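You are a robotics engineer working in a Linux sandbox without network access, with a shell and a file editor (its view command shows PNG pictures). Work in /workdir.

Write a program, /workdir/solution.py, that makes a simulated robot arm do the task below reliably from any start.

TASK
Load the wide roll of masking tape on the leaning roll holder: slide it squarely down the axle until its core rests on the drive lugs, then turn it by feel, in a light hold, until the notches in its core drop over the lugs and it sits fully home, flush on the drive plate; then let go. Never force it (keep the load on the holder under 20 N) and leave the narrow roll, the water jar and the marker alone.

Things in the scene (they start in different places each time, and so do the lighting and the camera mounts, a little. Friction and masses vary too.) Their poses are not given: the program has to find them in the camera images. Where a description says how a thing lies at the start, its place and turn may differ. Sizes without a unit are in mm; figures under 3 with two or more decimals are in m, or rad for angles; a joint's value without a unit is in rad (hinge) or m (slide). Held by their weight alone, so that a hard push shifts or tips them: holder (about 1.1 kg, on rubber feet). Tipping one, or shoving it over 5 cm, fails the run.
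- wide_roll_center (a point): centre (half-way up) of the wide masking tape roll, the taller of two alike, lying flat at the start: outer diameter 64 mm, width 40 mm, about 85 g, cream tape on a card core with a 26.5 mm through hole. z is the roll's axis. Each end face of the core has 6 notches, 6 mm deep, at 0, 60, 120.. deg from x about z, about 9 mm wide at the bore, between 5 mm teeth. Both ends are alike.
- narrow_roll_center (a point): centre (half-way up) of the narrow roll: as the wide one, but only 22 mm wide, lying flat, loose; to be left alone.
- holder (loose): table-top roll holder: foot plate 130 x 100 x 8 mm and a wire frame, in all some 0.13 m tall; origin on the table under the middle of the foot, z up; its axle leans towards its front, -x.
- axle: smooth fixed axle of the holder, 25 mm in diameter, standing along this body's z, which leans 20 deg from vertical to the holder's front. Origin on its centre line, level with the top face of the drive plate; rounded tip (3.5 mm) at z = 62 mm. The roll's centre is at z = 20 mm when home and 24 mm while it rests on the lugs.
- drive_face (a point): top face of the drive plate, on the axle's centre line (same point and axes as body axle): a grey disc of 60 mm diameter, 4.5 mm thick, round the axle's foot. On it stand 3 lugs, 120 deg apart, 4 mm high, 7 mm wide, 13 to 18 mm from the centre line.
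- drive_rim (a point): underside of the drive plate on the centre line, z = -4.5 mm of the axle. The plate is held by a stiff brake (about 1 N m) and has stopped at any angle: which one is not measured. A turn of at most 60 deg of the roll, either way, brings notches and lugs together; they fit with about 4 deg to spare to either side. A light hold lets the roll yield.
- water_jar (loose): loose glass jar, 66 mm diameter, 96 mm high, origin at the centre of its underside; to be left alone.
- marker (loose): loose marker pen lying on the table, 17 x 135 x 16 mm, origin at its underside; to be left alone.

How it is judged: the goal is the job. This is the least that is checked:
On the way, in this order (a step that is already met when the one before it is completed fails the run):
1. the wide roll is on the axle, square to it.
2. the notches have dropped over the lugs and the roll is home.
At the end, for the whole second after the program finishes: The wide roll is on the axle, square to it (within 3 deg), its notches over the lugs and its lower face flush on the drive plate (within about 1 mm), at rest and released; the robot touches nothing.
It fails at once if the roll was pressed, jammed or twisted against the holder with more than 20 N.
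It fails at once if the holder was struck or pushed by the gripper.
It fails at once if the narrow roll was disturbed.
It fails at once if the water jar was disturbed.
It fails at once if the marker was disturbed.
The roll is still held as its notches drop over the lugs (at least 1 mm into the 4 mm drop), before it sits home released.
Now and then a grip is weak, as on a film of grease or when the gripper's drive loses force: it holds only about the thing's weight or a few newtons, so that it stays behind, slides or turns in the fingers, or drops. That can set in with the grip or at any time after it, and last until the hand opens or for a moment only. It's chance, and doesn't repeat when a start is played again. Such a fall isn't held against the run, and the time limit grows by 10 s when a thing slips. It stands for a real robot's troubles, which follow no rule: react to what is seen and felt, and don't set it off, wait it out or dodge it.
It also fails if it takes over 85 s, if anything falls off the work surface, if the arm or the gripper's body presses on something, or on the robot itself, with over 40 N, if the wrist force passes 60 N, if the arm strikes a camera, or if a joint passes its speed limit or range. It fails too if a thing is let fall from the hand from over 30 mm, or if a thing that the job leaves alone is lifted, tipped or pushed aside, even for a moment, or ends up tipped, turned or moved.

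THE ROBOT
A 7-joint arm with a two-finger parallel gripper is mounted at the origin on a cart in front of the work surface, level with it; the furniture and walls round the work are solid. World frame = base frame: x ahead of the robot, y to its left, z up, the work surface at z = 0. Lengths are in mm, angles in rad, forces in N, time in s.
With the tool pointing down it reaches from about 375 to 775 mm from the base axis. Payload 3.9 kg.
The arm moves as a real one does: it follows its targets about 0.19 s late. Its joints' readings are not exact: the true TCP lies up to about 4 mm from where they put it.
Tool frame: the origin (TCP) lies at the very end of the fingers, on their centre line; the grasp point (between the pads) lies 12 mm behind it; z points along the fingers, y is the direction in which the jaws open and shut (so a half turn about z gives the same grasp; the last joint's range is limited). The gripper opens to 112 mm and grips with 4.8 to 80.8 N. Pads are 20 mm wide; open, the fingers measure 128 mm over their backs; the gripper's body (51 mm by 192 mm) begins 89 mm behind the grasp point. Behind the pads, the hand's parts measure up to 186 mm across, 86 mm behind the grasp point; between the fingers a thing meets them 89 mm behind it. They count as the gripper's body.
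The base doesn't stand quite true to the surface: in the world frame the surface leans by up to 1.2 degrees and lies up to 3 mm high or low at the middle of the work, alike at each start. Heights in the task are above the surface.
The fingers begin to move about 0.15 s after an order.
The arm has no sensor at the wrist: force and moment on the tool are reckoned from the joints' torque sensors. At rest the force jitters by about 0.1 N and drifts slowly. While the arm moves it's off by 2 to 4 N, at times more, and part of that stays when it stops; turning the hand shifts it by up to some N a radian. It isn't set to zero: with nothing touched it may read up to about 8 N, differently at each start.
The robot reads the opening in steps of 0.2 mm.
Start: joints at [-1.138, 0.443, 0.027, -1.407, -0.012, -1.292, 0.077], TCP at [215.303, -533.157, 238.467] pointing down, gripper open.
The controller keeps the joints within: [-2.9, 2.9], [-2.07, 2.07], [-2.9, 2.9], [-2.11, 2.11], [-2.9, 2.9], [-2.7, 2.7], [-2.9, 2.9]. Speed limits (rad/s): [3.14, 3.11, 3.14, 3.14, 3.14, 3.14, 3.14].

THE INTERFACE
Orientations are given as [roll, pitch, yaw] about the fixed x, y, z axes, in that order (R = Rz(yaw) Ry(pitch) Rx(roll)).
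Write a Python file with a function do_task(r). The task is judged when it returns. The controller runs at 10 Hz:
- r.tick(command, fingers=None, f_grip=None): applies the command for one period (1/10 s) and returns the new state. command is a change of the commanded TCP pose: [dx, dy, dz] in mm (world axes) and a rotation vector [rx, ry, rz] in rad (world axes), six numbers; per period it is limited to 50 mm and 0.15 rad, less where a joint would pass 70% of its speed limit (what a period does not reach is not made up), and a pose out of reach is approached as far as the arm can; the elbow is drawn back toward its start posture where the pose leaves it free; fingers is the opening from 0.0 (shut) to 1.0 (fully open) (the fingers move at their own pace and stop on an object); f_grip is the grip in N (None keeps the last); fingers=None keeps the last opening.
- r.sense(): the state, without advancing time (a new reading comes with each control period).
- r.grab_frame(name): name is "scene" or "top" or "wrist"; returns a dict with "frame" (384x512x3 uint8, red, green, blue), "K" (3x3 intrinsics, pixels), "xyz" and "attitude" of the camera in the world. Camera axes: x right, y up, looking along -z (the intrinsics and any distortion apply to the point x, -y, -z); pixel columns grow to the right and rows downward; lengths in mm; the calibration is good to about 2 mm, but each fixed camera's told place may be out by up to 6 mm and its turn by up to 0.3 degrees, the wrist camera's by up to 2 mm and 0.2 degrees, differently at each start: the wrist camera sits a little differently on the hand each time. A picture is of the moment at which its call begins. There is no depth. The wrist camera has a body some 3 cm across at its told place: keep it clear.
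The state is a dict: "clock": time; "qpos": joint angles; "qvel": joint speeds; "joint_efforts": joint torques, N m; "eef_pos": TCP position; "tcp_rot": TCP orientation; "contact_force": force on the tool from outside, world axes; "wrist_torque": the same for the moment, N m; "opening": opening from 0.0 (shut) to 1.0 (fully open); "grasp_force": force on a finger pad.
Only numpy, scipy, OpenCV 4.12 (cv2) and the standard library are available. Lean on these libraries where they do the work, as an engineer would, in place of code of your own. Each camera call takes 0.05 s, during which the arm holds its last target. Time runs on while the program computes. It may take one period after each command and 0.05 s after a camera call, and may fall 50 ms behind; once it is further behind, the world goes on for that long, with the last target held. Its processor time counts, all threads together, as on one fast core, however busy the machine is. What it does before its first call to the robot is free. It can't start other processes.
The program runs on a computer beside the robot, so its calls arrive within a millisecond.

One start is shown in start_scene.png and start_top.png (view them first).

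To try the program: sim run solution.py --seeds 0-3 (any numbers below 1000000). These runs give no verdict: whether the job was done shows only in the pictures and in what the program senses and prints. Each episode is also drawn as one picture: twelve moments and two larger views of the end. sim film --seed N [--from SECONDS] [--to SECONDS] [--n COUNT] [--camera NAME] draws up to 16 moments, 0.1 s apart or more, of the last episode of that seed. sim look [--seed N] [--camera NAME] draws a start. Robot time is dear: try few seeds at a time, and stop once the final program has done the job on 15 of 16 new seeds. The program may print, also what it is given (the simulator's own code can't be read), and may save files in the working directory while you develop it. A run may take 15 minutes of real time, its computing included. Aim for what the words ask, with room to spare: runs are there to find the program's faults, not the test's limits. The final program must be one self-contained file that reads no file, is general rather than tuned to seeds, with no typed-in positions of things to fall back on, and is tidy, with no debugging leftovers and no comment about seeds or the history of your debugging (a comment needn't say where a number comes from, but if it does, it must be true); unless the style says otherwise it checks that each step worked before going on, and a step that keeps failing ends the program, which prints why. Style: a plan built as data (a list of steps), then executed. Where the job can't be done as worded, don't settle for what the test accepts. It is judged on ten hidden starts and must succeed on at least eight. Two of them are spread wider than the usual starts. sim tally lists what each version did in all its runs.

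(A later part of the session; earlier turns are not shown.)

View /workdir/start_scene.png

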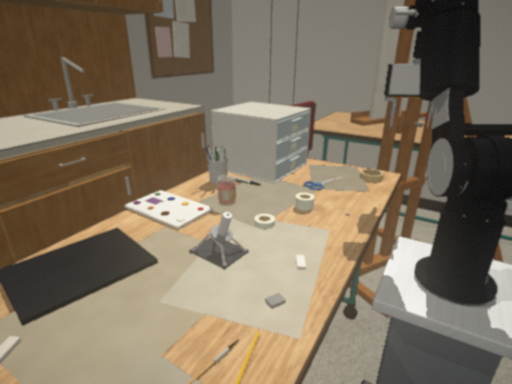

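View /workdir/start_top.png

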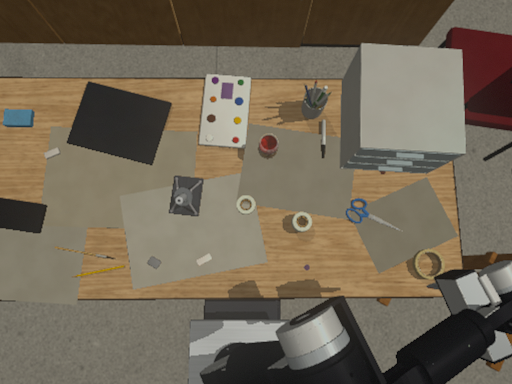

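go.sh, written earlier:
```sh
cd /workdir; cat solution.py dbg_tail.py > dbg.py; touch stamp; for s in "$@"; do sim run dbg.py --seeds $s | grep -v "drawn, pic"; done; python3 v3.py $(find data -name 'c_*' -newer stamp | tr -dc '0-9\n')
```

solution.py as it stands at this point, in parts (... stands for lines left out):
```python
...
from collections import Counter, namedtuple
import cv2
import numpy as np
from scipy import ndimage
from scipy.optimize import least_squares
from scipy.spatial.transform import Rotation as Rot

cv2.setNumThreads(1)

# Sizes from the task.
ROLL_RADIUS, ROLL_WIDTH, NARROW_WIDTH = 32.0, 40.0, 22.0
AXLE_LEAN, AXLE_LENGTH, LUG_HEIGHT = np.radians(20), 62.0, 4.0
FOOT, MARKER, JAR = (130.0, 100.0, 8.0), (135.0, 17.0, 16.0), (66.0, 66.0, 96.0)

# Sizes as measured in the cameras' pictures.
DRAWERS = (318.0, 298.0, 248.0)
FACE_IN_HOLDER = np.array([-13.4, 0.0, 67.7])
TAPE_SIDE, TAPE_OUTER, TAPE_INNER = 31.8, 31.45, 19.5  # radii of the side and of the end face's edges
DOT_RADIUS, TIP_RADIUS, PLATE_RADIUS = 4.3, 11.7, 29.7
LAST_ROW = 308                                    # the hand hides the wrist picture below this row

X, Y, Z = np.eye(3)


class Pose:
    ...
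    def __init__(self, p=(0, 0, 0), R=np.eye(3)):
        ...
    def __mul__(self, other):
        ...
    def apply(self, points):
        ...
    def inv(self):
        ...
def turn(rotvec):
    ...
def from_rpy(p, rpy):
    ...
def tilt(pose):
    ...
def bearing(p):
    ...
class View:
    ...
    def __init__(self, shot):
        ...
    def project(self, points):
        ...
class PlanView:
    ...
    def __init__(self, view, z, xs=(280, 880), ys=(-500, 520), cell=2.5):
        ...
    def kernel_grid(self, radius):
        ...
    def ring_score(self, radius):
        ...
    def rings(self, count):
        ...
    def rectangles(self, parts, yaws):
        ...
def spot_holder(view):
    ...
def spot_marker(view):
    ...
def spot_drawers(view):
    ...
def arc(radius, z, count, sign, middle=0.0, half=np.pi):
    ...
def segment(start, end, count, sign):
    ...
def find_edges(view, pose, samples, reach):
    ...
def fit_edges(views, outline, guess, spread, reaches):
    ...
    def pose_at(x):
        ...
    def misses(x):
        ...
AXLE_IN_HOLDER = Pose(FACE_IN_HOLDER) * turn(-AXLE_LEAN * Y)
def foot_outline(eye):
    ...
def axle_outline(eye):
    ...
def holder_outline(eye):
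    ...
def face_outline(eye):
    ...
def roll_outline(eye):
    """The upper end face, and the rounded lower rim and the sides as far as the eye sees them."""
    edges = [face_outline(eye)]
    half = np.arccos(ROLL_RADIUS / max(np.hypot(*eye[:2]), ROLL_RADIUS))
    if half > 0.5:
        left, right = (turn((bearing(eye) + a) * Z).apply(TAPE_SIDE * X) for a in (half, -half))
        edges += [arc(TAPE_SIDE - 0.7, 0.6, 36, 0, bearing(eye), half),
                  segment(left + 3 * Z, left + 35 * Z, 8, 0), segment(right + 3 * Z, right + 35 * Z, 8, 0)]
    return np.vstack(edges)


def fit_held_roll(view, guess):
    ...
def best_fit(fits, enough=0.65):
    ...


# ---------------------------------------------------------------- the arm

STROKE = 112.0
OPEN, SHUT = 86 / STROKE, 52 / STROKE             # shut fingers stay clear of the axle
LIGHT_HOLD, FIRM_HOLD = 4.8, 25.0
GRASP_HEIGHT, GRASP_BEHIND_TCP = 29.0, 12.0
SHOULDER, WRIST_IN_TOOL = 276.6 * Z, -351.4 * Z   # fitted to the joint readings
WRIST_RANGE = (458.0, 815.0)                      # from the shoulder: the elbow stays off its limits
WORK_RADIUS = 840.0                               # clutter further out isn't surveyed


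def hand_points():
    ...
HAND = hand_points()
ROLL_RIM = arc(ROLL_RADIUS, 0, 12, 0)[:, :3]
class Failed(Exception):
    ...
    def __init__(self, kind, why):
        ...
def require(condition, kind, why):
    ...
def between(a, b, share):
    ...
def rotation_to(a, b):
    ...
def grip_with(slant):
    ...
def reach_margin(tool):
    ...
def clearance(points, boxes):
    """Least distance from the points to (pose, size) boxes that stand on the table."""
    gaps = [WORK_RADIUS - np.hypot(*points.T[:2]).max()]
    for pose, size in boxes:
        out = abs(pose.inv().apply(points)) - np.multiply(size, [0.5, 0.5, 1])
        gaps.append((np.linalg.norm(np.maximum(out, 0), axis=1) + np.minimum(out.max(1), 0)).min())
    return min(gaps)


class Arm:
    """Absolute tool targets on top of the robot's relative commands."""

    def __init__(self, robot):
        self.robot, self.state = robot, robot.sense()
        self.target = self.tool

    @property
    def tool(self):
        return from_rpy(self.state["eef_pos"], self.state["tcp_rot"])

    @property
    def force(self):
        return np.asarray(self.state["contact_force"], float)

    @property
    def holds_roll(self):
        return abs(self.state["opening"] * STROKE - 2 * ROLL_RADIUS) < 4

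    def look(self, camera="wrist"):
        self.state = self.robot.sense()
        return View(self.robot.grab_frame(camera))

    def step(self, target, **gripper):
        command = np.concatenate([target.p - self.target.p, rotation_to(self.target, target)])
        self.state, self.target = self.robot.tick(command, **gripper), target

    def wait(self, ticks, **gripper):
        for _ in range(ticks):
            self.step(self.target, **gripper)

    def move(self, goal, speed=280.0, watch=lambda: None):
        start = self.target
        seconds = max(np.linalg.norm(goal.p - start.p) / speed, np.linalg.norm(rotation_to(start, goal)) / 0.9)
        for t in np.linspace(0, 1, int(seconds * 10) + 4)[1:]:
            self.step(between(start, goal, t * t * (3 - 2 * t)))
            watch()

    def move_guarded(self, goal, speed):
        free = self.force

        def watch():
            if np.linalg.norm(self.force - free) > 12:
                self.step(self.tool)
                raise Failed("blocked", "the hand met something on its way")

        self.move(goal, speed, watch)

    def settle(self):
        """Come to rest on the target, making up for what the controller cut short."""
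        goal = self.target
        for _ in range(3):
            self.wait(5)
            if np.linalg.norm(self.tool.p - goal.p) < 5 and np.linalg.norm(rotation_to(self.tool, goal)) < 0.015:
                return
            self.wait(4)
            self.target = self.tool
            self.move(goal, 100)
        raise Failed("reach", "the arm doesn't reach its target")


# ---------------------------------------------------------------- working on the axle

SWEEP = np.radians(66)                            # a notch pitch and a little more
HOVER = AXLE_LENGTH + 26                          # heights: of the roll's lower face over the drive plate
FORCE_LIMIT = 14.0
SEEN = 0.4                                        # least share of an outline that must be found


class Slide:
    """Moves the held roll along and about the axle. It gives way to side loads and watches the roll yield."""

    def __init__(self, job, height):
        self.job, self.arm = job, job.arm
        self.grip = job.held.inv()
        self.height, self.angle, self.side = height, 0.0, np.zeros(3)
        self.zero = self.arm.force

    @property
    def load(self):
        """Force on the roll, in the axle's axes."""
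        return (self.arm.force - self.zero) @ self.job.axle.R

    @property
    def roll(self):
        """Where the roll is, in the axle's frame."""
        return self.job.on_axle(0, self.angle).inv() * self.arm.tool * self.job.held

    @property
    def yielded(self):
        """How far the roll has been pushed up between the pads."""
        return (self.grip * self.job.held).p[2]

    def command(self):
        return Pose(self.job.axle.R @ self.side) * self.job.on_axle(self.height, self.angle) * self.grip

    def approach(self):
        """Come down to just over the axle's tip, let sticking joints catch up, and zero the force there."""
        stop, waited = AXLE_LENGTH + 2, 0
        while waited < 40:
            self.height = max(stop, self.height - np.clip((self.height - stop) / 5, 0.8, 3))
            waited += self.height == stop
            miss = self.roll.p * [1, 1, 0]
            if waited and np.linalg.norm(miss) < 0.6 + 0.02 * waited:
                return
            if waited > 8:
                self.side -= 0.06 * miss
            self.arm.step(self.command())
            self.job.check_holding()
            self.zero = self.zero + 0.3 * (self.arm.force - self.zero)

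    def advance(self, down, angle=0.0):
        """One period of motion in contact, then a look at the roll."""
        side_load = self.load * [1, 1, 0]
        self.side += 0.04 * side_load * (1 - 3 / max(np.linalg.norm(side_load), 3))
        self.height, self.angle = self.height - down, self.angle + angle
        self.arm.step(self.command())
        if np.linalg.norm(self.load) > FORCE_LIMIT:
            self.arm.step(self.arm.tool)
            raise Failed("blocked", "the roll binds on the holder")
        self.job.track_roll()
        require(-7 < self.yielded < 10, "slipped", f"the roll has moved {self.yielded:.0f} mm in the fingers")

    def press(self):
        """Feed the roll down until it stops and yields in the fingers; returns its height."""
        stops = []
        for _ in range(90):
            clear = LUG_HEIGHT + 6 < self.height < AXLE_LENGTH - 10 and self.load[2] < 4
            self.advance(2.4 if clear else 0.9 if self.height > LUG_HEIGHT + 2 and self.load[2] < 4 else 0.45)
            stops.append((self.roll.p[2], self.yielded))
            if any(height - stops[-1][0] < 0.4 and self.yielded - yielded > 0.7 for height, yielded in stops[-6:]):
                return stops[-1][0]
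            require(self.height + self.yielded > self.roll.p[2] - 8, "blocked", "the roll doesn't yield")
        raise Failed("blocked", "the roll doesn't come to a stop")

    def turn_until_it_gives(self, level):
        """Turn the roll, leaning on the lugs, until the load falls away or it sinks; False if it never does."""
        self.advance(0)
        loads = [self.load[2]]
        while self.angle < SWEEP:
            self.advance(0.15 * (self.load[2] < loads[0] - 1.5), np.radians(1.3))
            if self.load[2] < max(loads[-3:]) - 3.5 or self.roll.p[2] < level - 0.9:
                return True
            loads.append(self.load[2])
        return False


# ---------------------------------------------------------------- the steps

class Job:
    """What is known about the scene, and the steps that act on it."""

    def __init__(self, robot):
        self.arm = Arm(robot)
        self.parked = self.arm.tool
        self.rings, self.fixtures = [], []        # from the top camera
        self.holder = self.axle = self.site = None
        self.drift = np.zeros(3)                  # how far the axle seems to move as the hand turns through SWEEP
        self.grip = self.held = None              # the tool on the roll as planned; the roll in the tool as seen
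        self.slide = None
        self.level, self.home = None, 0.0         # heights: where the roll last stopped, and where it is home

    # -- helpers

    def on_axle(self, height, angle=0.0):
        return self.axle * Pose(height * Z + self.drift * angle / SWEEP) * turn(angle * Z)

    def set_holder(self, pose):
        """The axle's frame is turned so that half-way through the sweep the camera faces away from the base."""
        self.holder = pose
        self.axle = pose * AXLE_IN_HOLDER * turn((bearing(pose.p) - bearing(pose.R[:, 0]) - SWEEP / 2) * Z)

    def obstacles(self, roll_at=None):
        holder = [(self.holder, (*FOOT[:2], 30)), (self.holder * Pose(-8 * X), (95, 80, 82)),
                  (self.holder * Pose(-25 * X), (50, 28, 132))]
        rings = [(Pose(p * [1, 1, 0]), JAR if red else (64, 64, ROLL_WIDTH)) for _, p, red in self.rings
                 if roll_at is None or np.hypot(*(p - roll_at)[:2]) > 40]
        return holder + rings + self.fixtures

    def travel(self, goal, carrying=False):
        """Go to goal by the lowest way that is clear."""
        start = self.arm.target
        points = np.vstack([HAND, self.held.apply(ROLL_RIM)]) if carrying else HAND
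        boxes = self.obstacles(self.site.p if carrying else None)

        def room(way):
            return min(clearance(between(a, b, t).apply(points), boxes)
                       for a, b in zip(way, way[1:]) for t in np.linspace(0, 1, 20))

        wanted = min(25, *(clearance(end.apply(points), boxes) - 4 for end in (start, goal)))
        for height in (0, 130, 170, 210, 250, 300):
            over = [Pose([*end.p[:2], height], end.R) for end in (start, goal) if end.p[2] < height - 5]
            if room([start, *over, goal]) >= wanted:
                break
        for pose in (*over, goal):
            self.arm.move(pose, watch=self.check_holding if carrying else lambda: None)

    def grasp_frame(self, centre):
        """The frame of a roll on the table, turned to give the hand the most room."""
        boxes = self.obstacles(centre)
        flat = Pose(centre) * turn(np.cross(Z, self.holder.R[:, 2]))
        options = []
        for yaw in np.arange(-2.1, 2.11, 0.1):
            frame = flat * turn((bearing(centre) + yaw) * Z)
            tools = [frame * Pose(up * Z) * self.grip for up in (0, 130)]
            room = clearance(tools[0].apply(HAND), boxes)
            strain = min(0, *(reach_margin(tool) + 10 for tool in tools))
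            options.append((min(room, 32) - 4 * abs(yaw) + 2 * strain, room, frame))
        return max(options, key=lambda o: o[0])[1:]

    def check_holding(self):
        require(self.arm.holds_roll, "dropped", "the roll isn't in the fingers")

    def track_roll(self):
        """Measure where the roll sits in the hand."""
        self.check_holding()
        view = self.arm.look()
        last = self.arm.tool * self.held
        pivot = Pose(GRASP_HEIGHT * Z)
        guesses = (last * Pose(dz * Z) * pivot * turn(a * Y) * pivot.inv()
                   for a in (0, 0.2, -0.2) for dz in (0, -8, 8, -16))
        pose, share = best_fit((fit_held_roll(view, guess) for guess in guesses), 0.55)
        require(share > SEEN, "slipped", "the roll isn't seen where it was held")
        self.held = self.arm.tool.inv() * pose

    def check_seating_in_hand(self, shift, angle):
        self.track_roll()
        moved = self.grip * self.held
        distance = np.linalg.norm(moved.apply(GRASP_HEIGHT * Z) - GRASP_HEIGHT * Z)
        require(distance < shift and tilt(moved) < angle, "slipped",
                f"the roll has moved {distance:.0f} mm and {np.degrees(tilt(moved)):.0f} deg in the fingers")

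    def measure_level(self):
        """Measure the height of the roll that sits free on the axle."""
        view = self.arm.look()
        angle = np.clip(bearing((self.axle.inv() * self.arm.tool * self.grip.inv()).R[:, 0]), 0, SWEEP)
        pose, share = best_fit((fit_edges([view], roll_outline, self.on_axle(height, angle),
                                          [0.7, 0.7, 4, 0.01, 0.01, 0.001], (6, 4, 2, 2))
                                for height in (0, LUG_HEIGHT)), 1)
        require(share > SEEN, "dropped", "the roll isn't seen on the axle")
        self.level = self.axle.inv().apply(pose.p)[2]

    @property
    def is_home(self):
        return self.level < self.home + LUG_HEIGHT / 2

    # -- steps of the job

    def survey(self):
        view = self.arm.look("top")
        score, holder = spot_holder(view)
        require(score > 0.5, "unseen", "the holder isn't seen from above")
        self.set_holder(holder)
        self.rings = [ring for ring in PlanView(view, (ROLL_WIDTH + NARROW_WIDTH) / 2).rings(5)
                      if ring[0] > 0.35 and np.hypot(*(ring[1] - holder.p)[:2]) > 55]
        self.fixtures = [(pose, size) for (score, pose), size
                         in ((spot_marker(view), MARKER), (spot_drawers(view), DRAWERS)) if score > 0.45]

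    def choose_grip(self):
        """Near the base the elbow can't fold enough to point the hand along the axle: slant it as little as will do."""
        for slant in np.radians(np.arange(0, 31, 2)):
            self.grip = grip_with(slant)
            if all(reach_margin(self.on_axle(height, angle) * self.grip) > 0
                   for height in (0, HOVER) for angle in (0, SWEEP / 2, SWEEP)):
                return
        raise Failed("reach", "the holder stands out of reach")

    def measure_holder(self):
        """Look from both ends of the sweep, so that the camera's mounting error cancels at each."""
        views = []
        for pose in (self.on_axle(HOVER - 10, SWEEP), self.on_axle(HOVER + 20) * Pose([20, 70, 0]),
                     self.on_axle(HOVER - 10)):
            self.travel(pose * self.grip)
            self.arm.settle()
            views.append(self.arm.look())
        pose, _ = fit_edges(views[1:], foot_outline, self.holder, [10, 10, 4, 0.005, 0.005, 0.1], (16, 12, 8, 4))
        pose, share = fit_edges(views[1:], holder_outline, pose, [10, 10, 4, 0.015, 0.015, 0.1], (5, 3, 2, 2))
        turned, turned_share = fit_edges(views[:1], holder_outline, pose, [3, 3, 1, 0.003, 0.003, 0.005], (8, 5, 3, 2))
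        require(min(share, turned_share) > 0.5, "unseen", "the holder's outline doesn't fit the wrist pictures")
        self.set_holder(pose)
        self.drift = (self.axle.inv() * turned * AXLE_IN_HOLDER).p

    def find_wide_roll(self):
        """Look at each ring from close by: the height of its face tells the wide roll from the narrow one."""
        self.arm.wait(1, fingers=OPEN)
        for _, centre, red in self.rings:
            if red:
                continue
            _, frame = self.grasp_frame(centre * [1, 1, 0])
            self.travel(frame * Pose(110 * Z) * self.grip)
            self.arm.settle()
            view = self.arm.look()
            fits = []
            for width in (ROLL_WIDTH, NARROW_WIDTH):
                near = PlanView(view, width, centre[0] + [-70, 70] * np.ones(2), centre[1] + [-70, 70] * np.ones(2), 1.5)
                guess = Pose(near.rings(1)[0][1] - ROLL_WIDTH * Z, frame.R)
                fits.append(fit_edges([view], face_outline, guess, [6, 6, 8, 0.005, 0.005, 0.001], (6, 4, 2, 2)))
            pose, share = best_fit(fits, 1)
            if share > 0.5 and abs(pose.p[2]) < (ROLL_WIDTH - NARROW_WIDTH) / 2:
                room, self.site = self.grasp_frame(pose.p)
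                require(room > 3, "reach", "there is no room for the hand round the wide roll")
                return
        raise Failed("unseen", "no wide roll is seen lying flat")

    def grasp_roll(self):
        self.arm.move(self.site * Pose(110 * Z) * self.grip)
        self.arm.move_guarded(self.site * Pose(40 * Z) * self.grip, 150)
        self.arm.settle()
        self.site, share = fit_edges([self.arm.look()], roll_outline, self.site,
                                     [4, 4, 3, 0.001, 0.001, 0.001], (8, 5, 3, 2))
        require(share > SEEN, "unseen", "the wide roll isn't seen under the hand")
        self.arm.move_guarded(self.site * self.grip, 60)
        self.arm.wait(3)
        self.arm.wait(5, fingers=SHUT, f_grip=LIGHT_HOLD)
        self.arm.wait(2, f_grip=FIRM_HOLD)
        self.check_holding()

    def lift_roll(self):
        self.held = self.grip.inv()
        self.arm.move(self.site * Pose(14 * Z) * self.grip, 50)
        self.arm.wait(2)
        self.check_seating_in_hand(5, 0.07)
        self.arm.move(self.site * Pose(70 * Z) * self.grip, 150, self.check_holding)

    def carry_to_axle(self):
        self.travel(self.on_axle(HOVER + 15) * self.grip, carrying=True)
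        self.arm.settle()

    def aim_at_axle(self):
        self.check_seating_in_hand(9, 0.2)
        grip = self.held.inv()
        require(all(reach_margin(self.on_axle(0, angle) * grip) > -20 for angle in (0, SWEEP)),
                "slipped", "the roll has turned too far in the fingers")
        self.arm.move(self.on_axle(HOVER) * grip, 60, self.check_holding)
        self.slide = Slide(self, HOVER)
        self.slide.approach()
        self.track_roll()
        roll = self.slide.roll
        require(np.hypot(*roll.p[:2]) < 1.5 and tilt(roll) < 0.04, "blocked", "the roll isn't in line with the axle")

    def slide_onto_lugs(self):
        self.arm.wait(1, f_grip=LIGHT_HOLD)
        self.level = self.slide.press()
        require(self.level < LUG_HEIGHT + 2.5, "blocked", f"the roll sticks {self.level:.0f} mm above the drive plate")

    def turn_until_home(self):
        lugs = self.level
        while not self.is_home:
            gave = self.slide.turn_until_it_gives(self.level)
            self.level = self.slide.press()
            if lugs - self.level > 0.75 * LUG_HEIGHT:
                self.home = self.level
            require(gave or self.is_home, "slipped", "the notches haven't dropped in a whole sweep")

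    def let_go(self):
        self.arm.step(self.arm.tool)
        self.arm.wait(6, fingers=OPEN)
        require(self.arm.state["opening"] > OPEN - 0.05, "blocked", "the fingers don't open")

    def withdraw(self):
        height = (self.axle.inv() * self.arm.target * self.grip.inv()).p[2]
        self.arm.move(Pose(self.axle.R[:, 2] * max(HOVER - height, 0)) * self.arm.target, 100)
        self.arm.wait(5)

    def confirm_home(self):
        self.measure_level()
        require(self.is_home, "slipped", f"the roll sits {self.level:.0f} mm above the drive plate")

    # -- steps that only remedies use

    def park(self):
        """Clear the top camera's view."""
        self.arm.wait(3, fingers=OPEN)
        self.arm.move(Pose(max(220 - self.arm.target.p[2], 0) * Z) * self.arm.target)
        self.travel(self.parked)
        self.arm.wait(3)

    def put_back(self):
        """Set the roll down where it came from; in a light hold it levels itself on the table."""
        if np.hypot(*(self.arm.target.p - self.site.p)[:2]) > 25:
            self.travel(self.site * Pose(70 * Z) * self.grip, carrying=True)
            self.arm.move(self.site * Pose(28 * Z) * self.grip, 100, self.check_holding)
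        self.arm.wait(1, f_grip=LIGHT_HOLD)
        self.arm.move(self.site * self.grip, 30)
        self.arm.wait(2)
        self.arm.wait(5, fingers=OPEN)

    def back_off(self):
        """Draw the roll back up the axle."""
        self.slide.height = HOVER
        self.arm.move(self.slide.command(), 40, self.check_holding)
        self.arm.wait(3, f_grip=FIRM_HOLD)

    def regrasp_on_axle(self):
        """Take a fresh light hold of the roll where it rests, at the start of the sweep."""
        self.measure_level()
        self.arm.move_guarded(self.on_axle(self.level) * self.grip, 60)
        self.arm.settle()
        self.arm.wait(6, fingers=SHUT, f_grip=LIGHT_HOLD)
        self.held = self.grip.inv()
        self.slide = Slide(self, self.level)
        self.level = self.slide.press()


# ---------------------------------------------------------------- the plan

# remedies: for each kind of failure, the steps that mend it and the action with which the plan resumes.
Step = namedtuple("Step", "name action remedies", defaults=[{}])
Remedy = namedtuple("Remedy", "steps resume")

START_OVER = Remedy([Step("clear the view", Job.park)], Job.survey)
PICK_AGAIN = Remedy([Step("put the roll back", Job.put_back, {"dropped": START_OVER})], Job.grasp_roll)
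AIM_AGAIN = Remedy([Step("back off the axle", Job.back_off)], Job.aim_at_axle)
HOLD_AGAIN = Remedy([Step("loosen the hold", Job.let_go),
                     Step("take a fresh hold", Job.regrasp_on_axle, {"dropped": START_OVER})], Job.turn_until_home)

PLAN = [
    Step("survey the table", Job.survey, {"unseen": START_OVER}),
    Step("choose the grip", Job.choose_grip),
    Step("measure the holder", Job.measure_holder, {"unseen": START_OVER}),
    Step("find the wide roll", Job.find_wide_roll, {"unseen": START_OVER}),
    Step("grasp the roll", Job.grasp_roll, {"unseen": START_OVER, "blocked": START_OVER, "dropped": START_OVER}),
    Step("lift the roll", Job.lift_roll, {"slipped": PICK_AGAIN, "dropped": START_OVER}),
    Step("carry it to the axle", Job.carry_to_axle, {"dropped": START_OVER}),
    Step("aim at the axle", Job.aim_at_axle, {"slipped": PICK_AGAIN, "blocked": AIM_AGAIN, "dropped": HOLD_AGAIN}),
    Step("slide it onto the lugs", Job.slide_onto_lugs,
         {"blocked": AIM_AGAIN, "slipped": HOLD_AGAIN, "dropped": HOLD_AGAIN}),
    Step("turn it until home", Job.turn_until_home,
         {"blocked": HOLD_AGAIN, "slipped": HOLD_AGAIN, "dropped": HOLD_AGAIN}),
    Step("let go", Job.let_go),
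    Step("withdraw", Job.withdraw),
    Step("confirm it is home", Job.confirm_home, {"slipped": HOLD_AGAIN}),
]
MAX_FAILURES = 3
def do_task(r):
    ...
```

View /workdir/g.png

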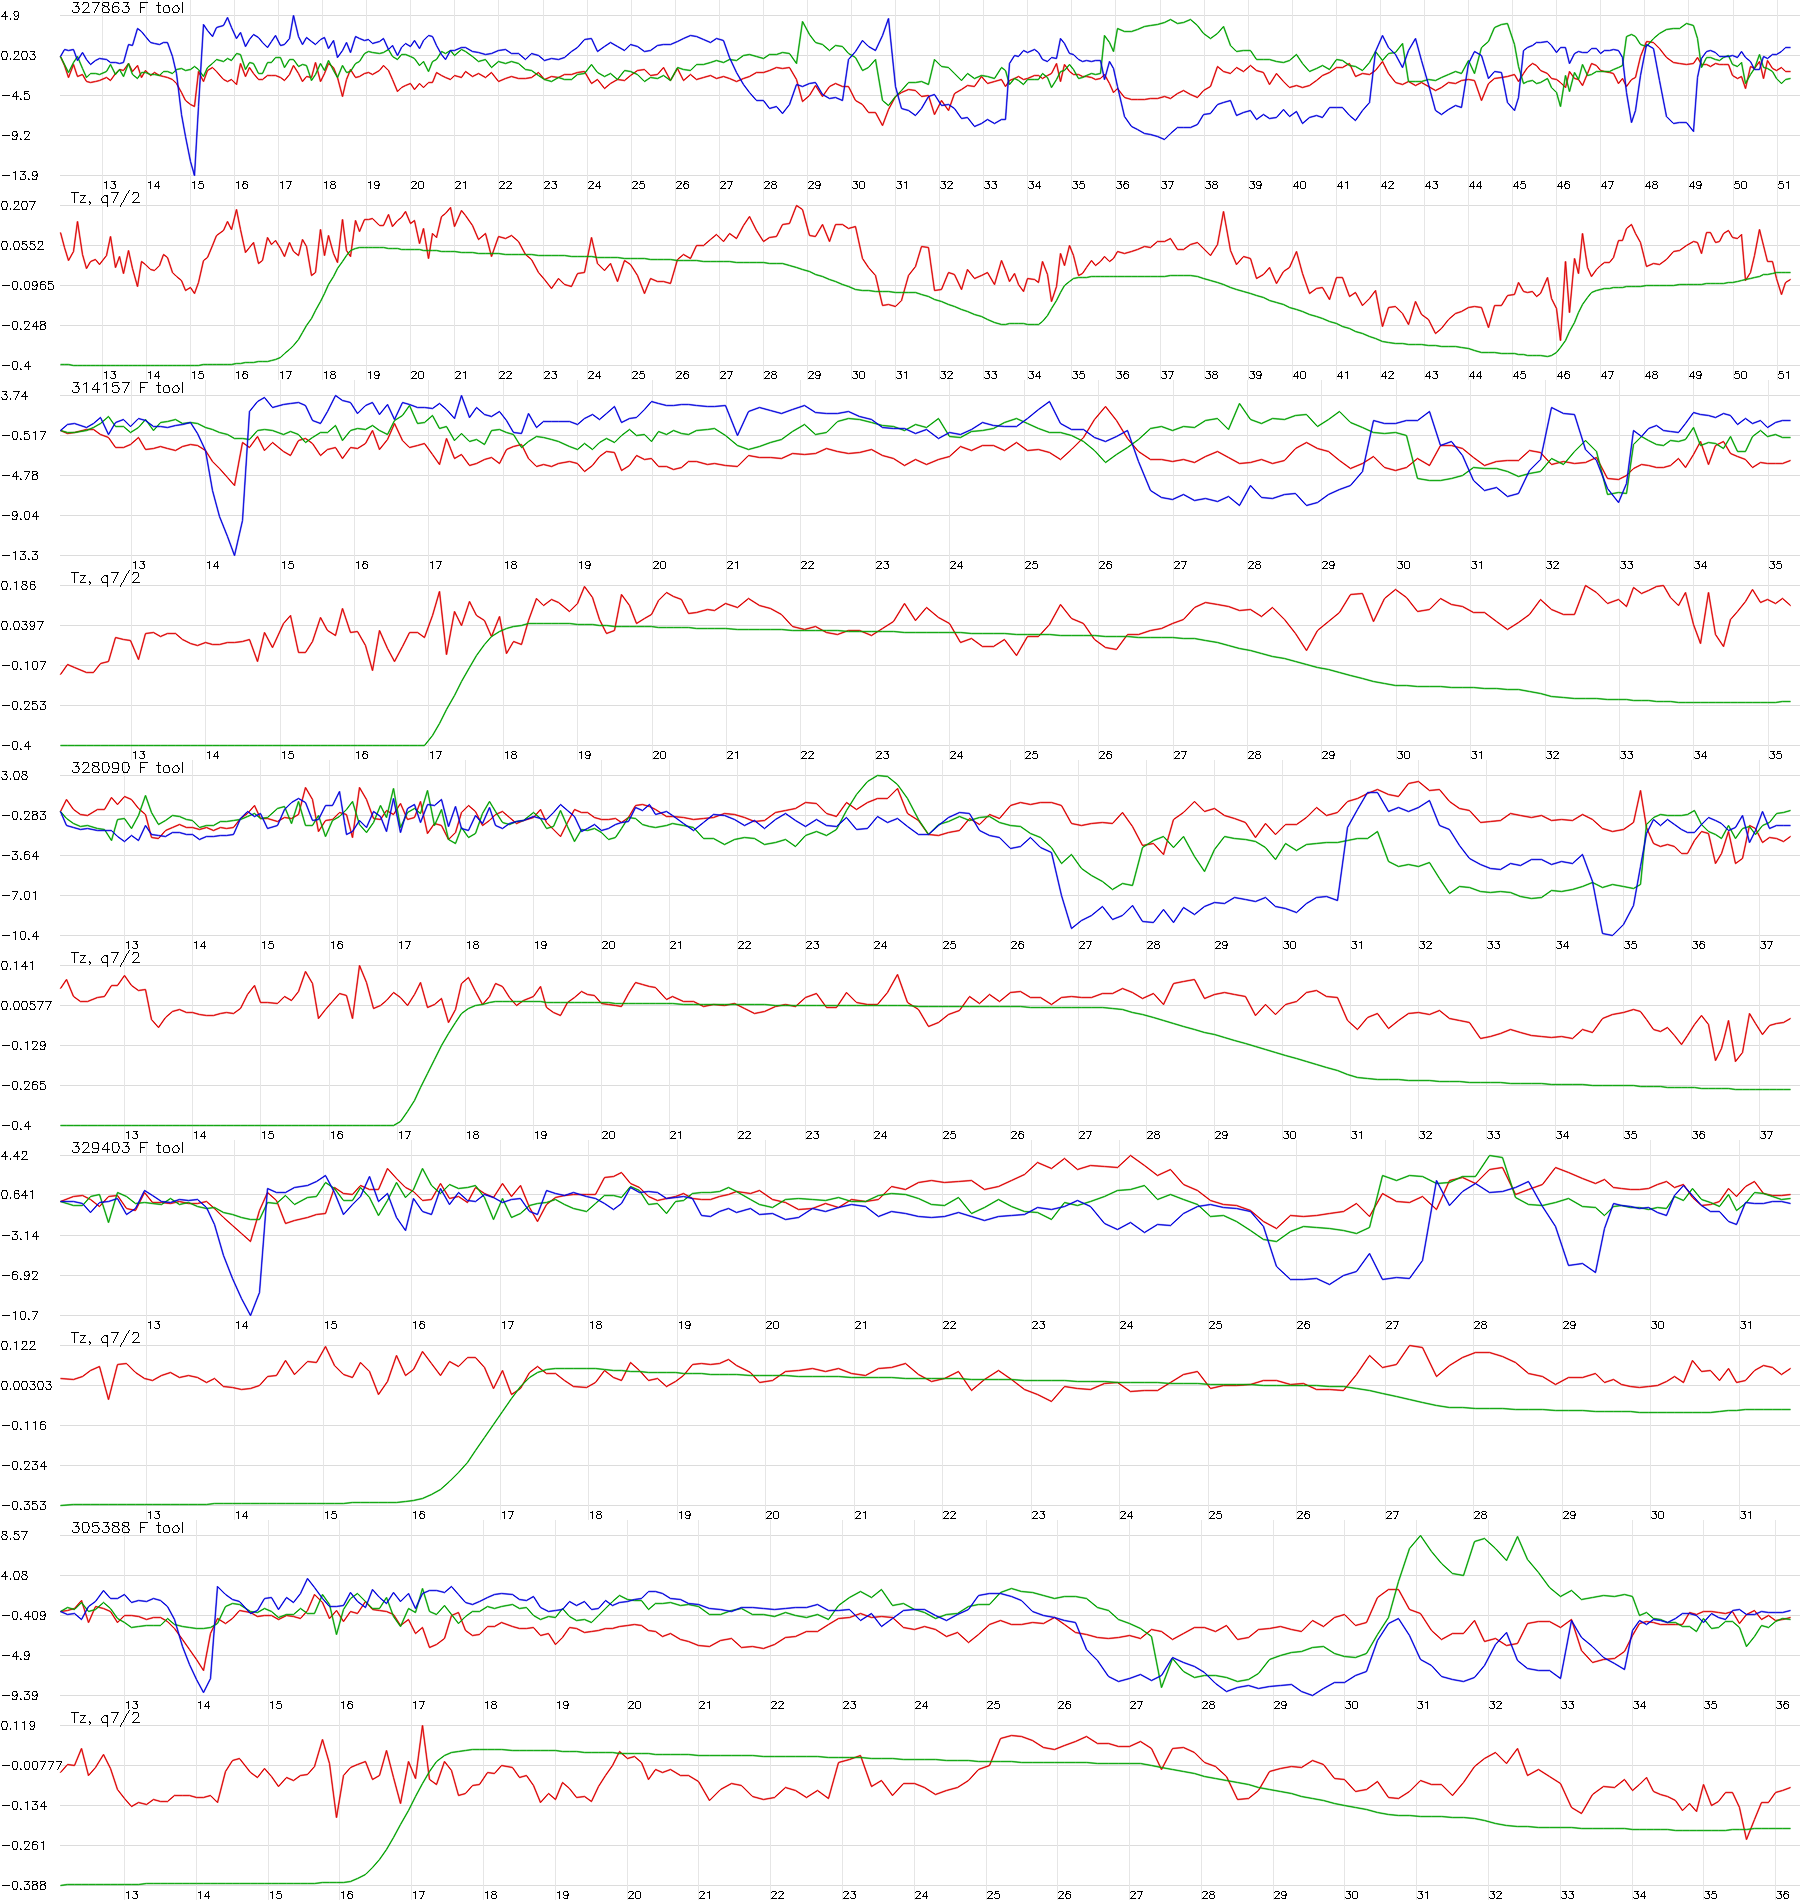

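```bash
cd /workdir; python3 - <<'E'
s=open('solution.py').read()
def rep(a,b):
    global s
    assert s.count(a)==1,(a,s.count(a)); s=s.replace(a,b)
rep("TAPE_SIDE, TAPE_OUTER, TAPE_INNER = 31.8, 31.45, 19.5  # radii of the side and of the end face's edges","TAPE_OUTER, TAPE_INNER = 31.63, 19.61             # radii of the edges of the tape's end face")
s=s.replace("TAPE_SIDE","ROLL_RADIUS")
rep("GRASP_BEHIND_TCP = 29.0","GRASP_BEHIND_TCP = 32.0")
rep("self.drift * angle / SWEEP) * turn(angle * Z)","self.drift * angle / SWEEP) * turn(-angle * Z)")
rep("bearing(pose.R[:, 0]) - SWEEP / 2)","bearing(pose.R[:, 0]) + SWEEP / 2)")
rep("np.clip(bearing((self.axle","np.clip(-bearing((self.axle")
rep('''        self.arm.wait(5, fingers=SHUT, f_grip=LIGHT_HOLD)
        self.arm.wait(2, f_grip=FIRM_HOLD)
''','''        self.arm.wait(5, fingers=SHUT, f_grip=LIGHT_HOLD)
''')
rep('''        self.arm.wait(2)
        self.check_seating_in_hand(5, 0.07)''','''        self.arm.wait(3, f_grip=FIRM_HOLD)
        self.check_seating_in_hand(5, 0.07)''')
rep('''    def command(self):''','''    @property
    def finger_room(self):
        """Height of the fingers' lowest corner over the roll's lower face."""
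        return self.job.held.inv().apply(HAND)[:, 2].min()

    def command(self):''')
rep('''        require(-7 < self.yielded < 10, "slipped", f"the roll has moved {self.yielded:.0f} mm in the fingers")
''','''        self.check_hold(3)

    def check_hold(self, room):
        require(room < self.finger_room < ROLL_WIDTH - 10, "slipped",
                f"the roll has moved {self.yielded:.0f} mm in the fingers")
''')
rep('''            clear = LUG_HEIGHT + 6 < self.height < AXLE_LENGTH - 10 and self.load[2] < 4
            self.advance(2.4 if clear else 0.9 if self.height > LUG_HEIGHT + 2 and self.load[2] < 4 else 0.45)
''','''            midway = LUG_HEIGHT + 6 < self.height < AXLE_LENGTH - 10
            self.advance(0.4 if self.load[2] > 4 else 2.4 if midway else 0.75)
''')
rep('''            if self.load[2] < max(loads[-3:]) - 3.5 or self.roll.p[2] < level - 0.9:
                return True
''','''            if self.load[2] < max(loads[-3:]) - 3.5 or self.roll.p[2] < level - 0.9:
                # One lug loses its tooth before the others do: go on to the middle of the notches.
                for _ in range(2 if len(loads) > 4 else 0):
                    self.advance(0.6, np.radians(1.2))
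                return True
            if self.roll.p[2] > level - 0.5 and tilt(self.roll) < SQUARE:
                self.check_hold(7)
''')
rep("FORCE_LIMIT = 14.0\n","FORCE_LIMIT = 15.0\nSQUARE = np.radians(1.6)\n")
rep('''        lugs = self.level
        while not self.is_home:
            gave = self.slide.turn_until_it_gives(self.level)
            self.level = self.slide.press()
            if lugs - self.level > 0.75 * LUG_HEIGHT:
                self.home = self.level
''','''        lugs = self.level
        while not self.is_home:
            gave = self.slide.turn_until_it_gives(self.level)
            self.level = self.slide.press()
            lugs = max(lugs, self.level)
            if lugs - self.level > 0.8 * LUG_HEIGHT:
                self.home = max(lugs - LUG_HEIGHT, 0)
''')
rep("self.home + LUG_HEIGHT / 2","self.home + 0.4 * LUG_HEIGHT")
rep('''        self.arm.wait(6, fingers=SHUT, f_grip=LIGHT_HOLD)
        self.held = self.grip.inv()
        self.slide = Slide(self, self.level)
''','''        self.held = self.grip.inv()
        self.slide = Slide(self, self.level)
        self.arm.wait(5, fingers=SHUT, f_grip=LIGHT_HOLD)
''')
rep('''    Step("withdraw", Job.withdraw),
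    Step("confirm it is home", Job.confirm_home, {"slipped": HOLD_AGAIN}),
''','''    Step("confirm it is home", Job.confirm_home, {"slipped": HOLD_AGAIN}),
    Step("withdraw", Job.withdraw),
''')
rep('''self.arm.target, 100)
        self.arm.wait(5)''','''self.arm.target, 100)
        self.arm.settle()''')
open('solution.py','w').write(s)
E
bash go.sh 1-2 11 4-6
```

View /workdir/g.png

```text
seed 1: ran (33.8 s, 0.8 s of it while the program computed)
  peaks (forces smoothed over 0.04 s; joint_speed as a share of its limit): {'wrist_N': 8.32, 'joint_speed': 0.28}
  printed:
    The wide roll is home: seen -0.1 mm from the drive plate.
    survey 0.0 | choose_gr 0.0 | measure_h 7.8 q0.74-0.95 | find_wide 11.1 q0.98-0.98 | grasp_rol 14.4 q0.95-0.95 | lift_roll 15.8 q0.87-0.87 | carry_to_ 18.8 | aim_at_ax 20.6 q0.78-0.79 | slide_ont 27.4 q0.75-0.83 | turn_unti 30.0 q0.74-0.77 | let_go 30.8 | confirm_h 30.8 q0.72-0.73 | withdraw 32.5
    press 3.7@0(F7.9 y0.8) 0.1@14(F9.0 y2.1)
    327863 holder [520.88 295.82   0.55] [-0.4  -0.68] drift [ 2.6   0.41 -0.49] slant 0 site (array([ 447.99, -194.65,   -2.49]), np.float64(0.0), 67) q4 -2.04
seed 2: ran (36.03 s, 0.78 s of it while the program computed)
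  peaks (forces smoothed over 0.04 s; joint_speed as a share of its limit): {'wrist_N': 8.91, 'joint_speed': 0.29}
  printed:
    The wide roll is home: seen -0.8 mm from the drive plate.
    survey 0.0 | choose_gr 0.0 | measure_h 7.4 q0.79-0.94 | find_wide 10.5 q0.98-0.98 | grasp_rol 13.8 q0.94-0.94 | lift_roll 15.2 q0.87-0.87 | carry_to_ 18.4 | aim_at_ax 20.3 q0.71-0.71 | slide_ont 27.1 q0.65-0.82 | turn_unti 32.2 q0.64-0.78 | let_go 33.0 | confirm_h 33.0 q0.67-0.67 | withdraw 34.7
    press 3.7@0(F9.5 y1.3) -0.1@34(F9.0 y3.6)
    314157 holder [524.35 183.44  -0.32] [-0.37 -0.53] drift [ 1.09  2.07 -0.77] slant 0 site (array([ 481.3 , -191.14,   -3.2 ]), np.float64(0.0), 58) q4 -2.03
2 run
seed 11: ran (37.46 s, 0.71 s of it while the program computed)
  peaks (forces smoothed over 0.04 s; joint_speed as a share of its limit): {'wrist_N': 9.14, 'joint_speed': 0.26}
  printed:
    The wide roll is home: seen -0.9 mm from the drive plate.
    survey 0.0 | choose_gr 0.0 | measure_h 7.3 q0.68-0.88 | find_wide 10.3 q0.98-0.98 | grasp_rol 13.6 q0.90-0.90 | lift_roll 15.1 q0.85-0.85 | carry_to_ 18.1 | aim_at_ax 20.5 q0.79-0.82 | slide_ont 28.1 q0.72-0.84 | turn_unti 33.7 q0.69-0.78 | let_go 34.4 | confirm_h 34.4 q0.70-0.71 | withdraw 36.2
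    press 3.3@0(F8.1 y1.0) 3.2@13(F10.1 y3.4) -0.0@32(F7.9 y5.5)
    305388 holder [464.04 161.86  -0.19] [-0.12 -0.68] drift [ 0.89  3.12 -0.98] slant 12 site (array([570.2 , -89.16,  -2.47]), np.float64(0.0), 36) q4 -2.04
1 run
seed 4: ran (32.96 s, 0.76 s of it while the program computed)
  peaks (forces smoothed over 0.04 s; joint_speed as a share of its limit): {'wrist_N': 7.0, 'joint_speed': 0.39}
  printed:
    The wide roll is home: seen -0.4 mm from the drive plate.
    survey 0.0 | choose_gr 0.0 | measure_h 7.3 q0.84-0.94 | find_wide 12.5 q0.90-0.91 | grasp_rol 15.8 q0.91-0.91 | lift_roll 17.3 q0.84-0.84 | carry_to_ 19.6 | aim_at_ax 21.4 q0.85-0.85 | slide_ont 29.2 q0.65-0.85 | turn_unti 29.2 | let_go 29.9 | confirm_h 29.9 q0.76-0.76 | withdraw 31.7
    press -0.3@0(F6.6 y1.3)
    330050 holder [512.17 175.02  -1.43] [-0.16 -0.74] drift [ 0.85  0.67 -0.82] slant 10 site (array([467.32,  -5.77,  -3.15]), np.float64(0.0), 45) q4 -2.05
seed 5: ran (32.05 s, 0.75 s of it while the program computed)
  peaks (forces smoothed over 0.04 s; joint_speed as a share of its limit): {'wrist_N': 6.96, 'joint_speed': 0.26}
  printed:
    The wide roll is home: seen -0.3 mm from the drive plate.
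    survey 0.0 | choose_gr 0.0 | measure_h 7.5 q0.80-0.95 | find_wide 10.8 q0.95-0.96 | grasp_rol 14.1 q0.96-0.96 | lift_roll 15.5 q0.84-0.84 | carry_to_ 18.7 | aim_at_ax 20.8 q0.75-0.76 | slide_ont 28.4 q0.55-0.75 | turn_unti 28.4 | let_go 29.1 | confirm_h 29.1 q0.74-0.74 | withdraw 30.8
    press 0.1@0(F6.1 y1.5)
    304493 holder [471.93 234.41  -0.07] [-0.13 -0.72] drift [-0.58 -0.4  -0.64] slant 4 site (array([ 556.98, -119.92,   -2.82]), np.float64(-0.0), 67) q4 -2.07
seed 6: ran (34.47 s, 0.77 s of it while the program computed)
  peaks (forces smoothed over 0.04 s; joint_speed as a share of its limit): {'wrist_N': 7.74, 'joint_speed': 0.29}
  printed:
    The wide roll is home: seen -0.4 mm from the drive plate.
    survey 0.0 | choose_gr 0.0 | measure_h 7.5 q0.82-0.96 | find_wide 12.6 q0.86-0.99 | grasp_rol 15.9 q0.86-0.86 | lift_roll 17.4 q0.88-0.88 | carry_to_ 19.6 | aim_at_ax 21.4 q0.82-0.84 | slide_ont 28.4 q0.71-0.87 | turn_unti 30.7 q0.71-0.76 | let_go 31.4 | confirm_h 31.4 q0.72-0.72 | withdraw 33.2
    press 3.4@0(F8.3 y1.3) -0.1@12(F8.4 y2.5)
    312273 holder [554.41 207.27   1.83] [-0.24 -0.59] drift [ 0.38  0.9  -0.62] slant 0 site (array([465.  ,  48.36,   0.82]), np.float64(0.0), 44) q4 -2.01
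3 run
```

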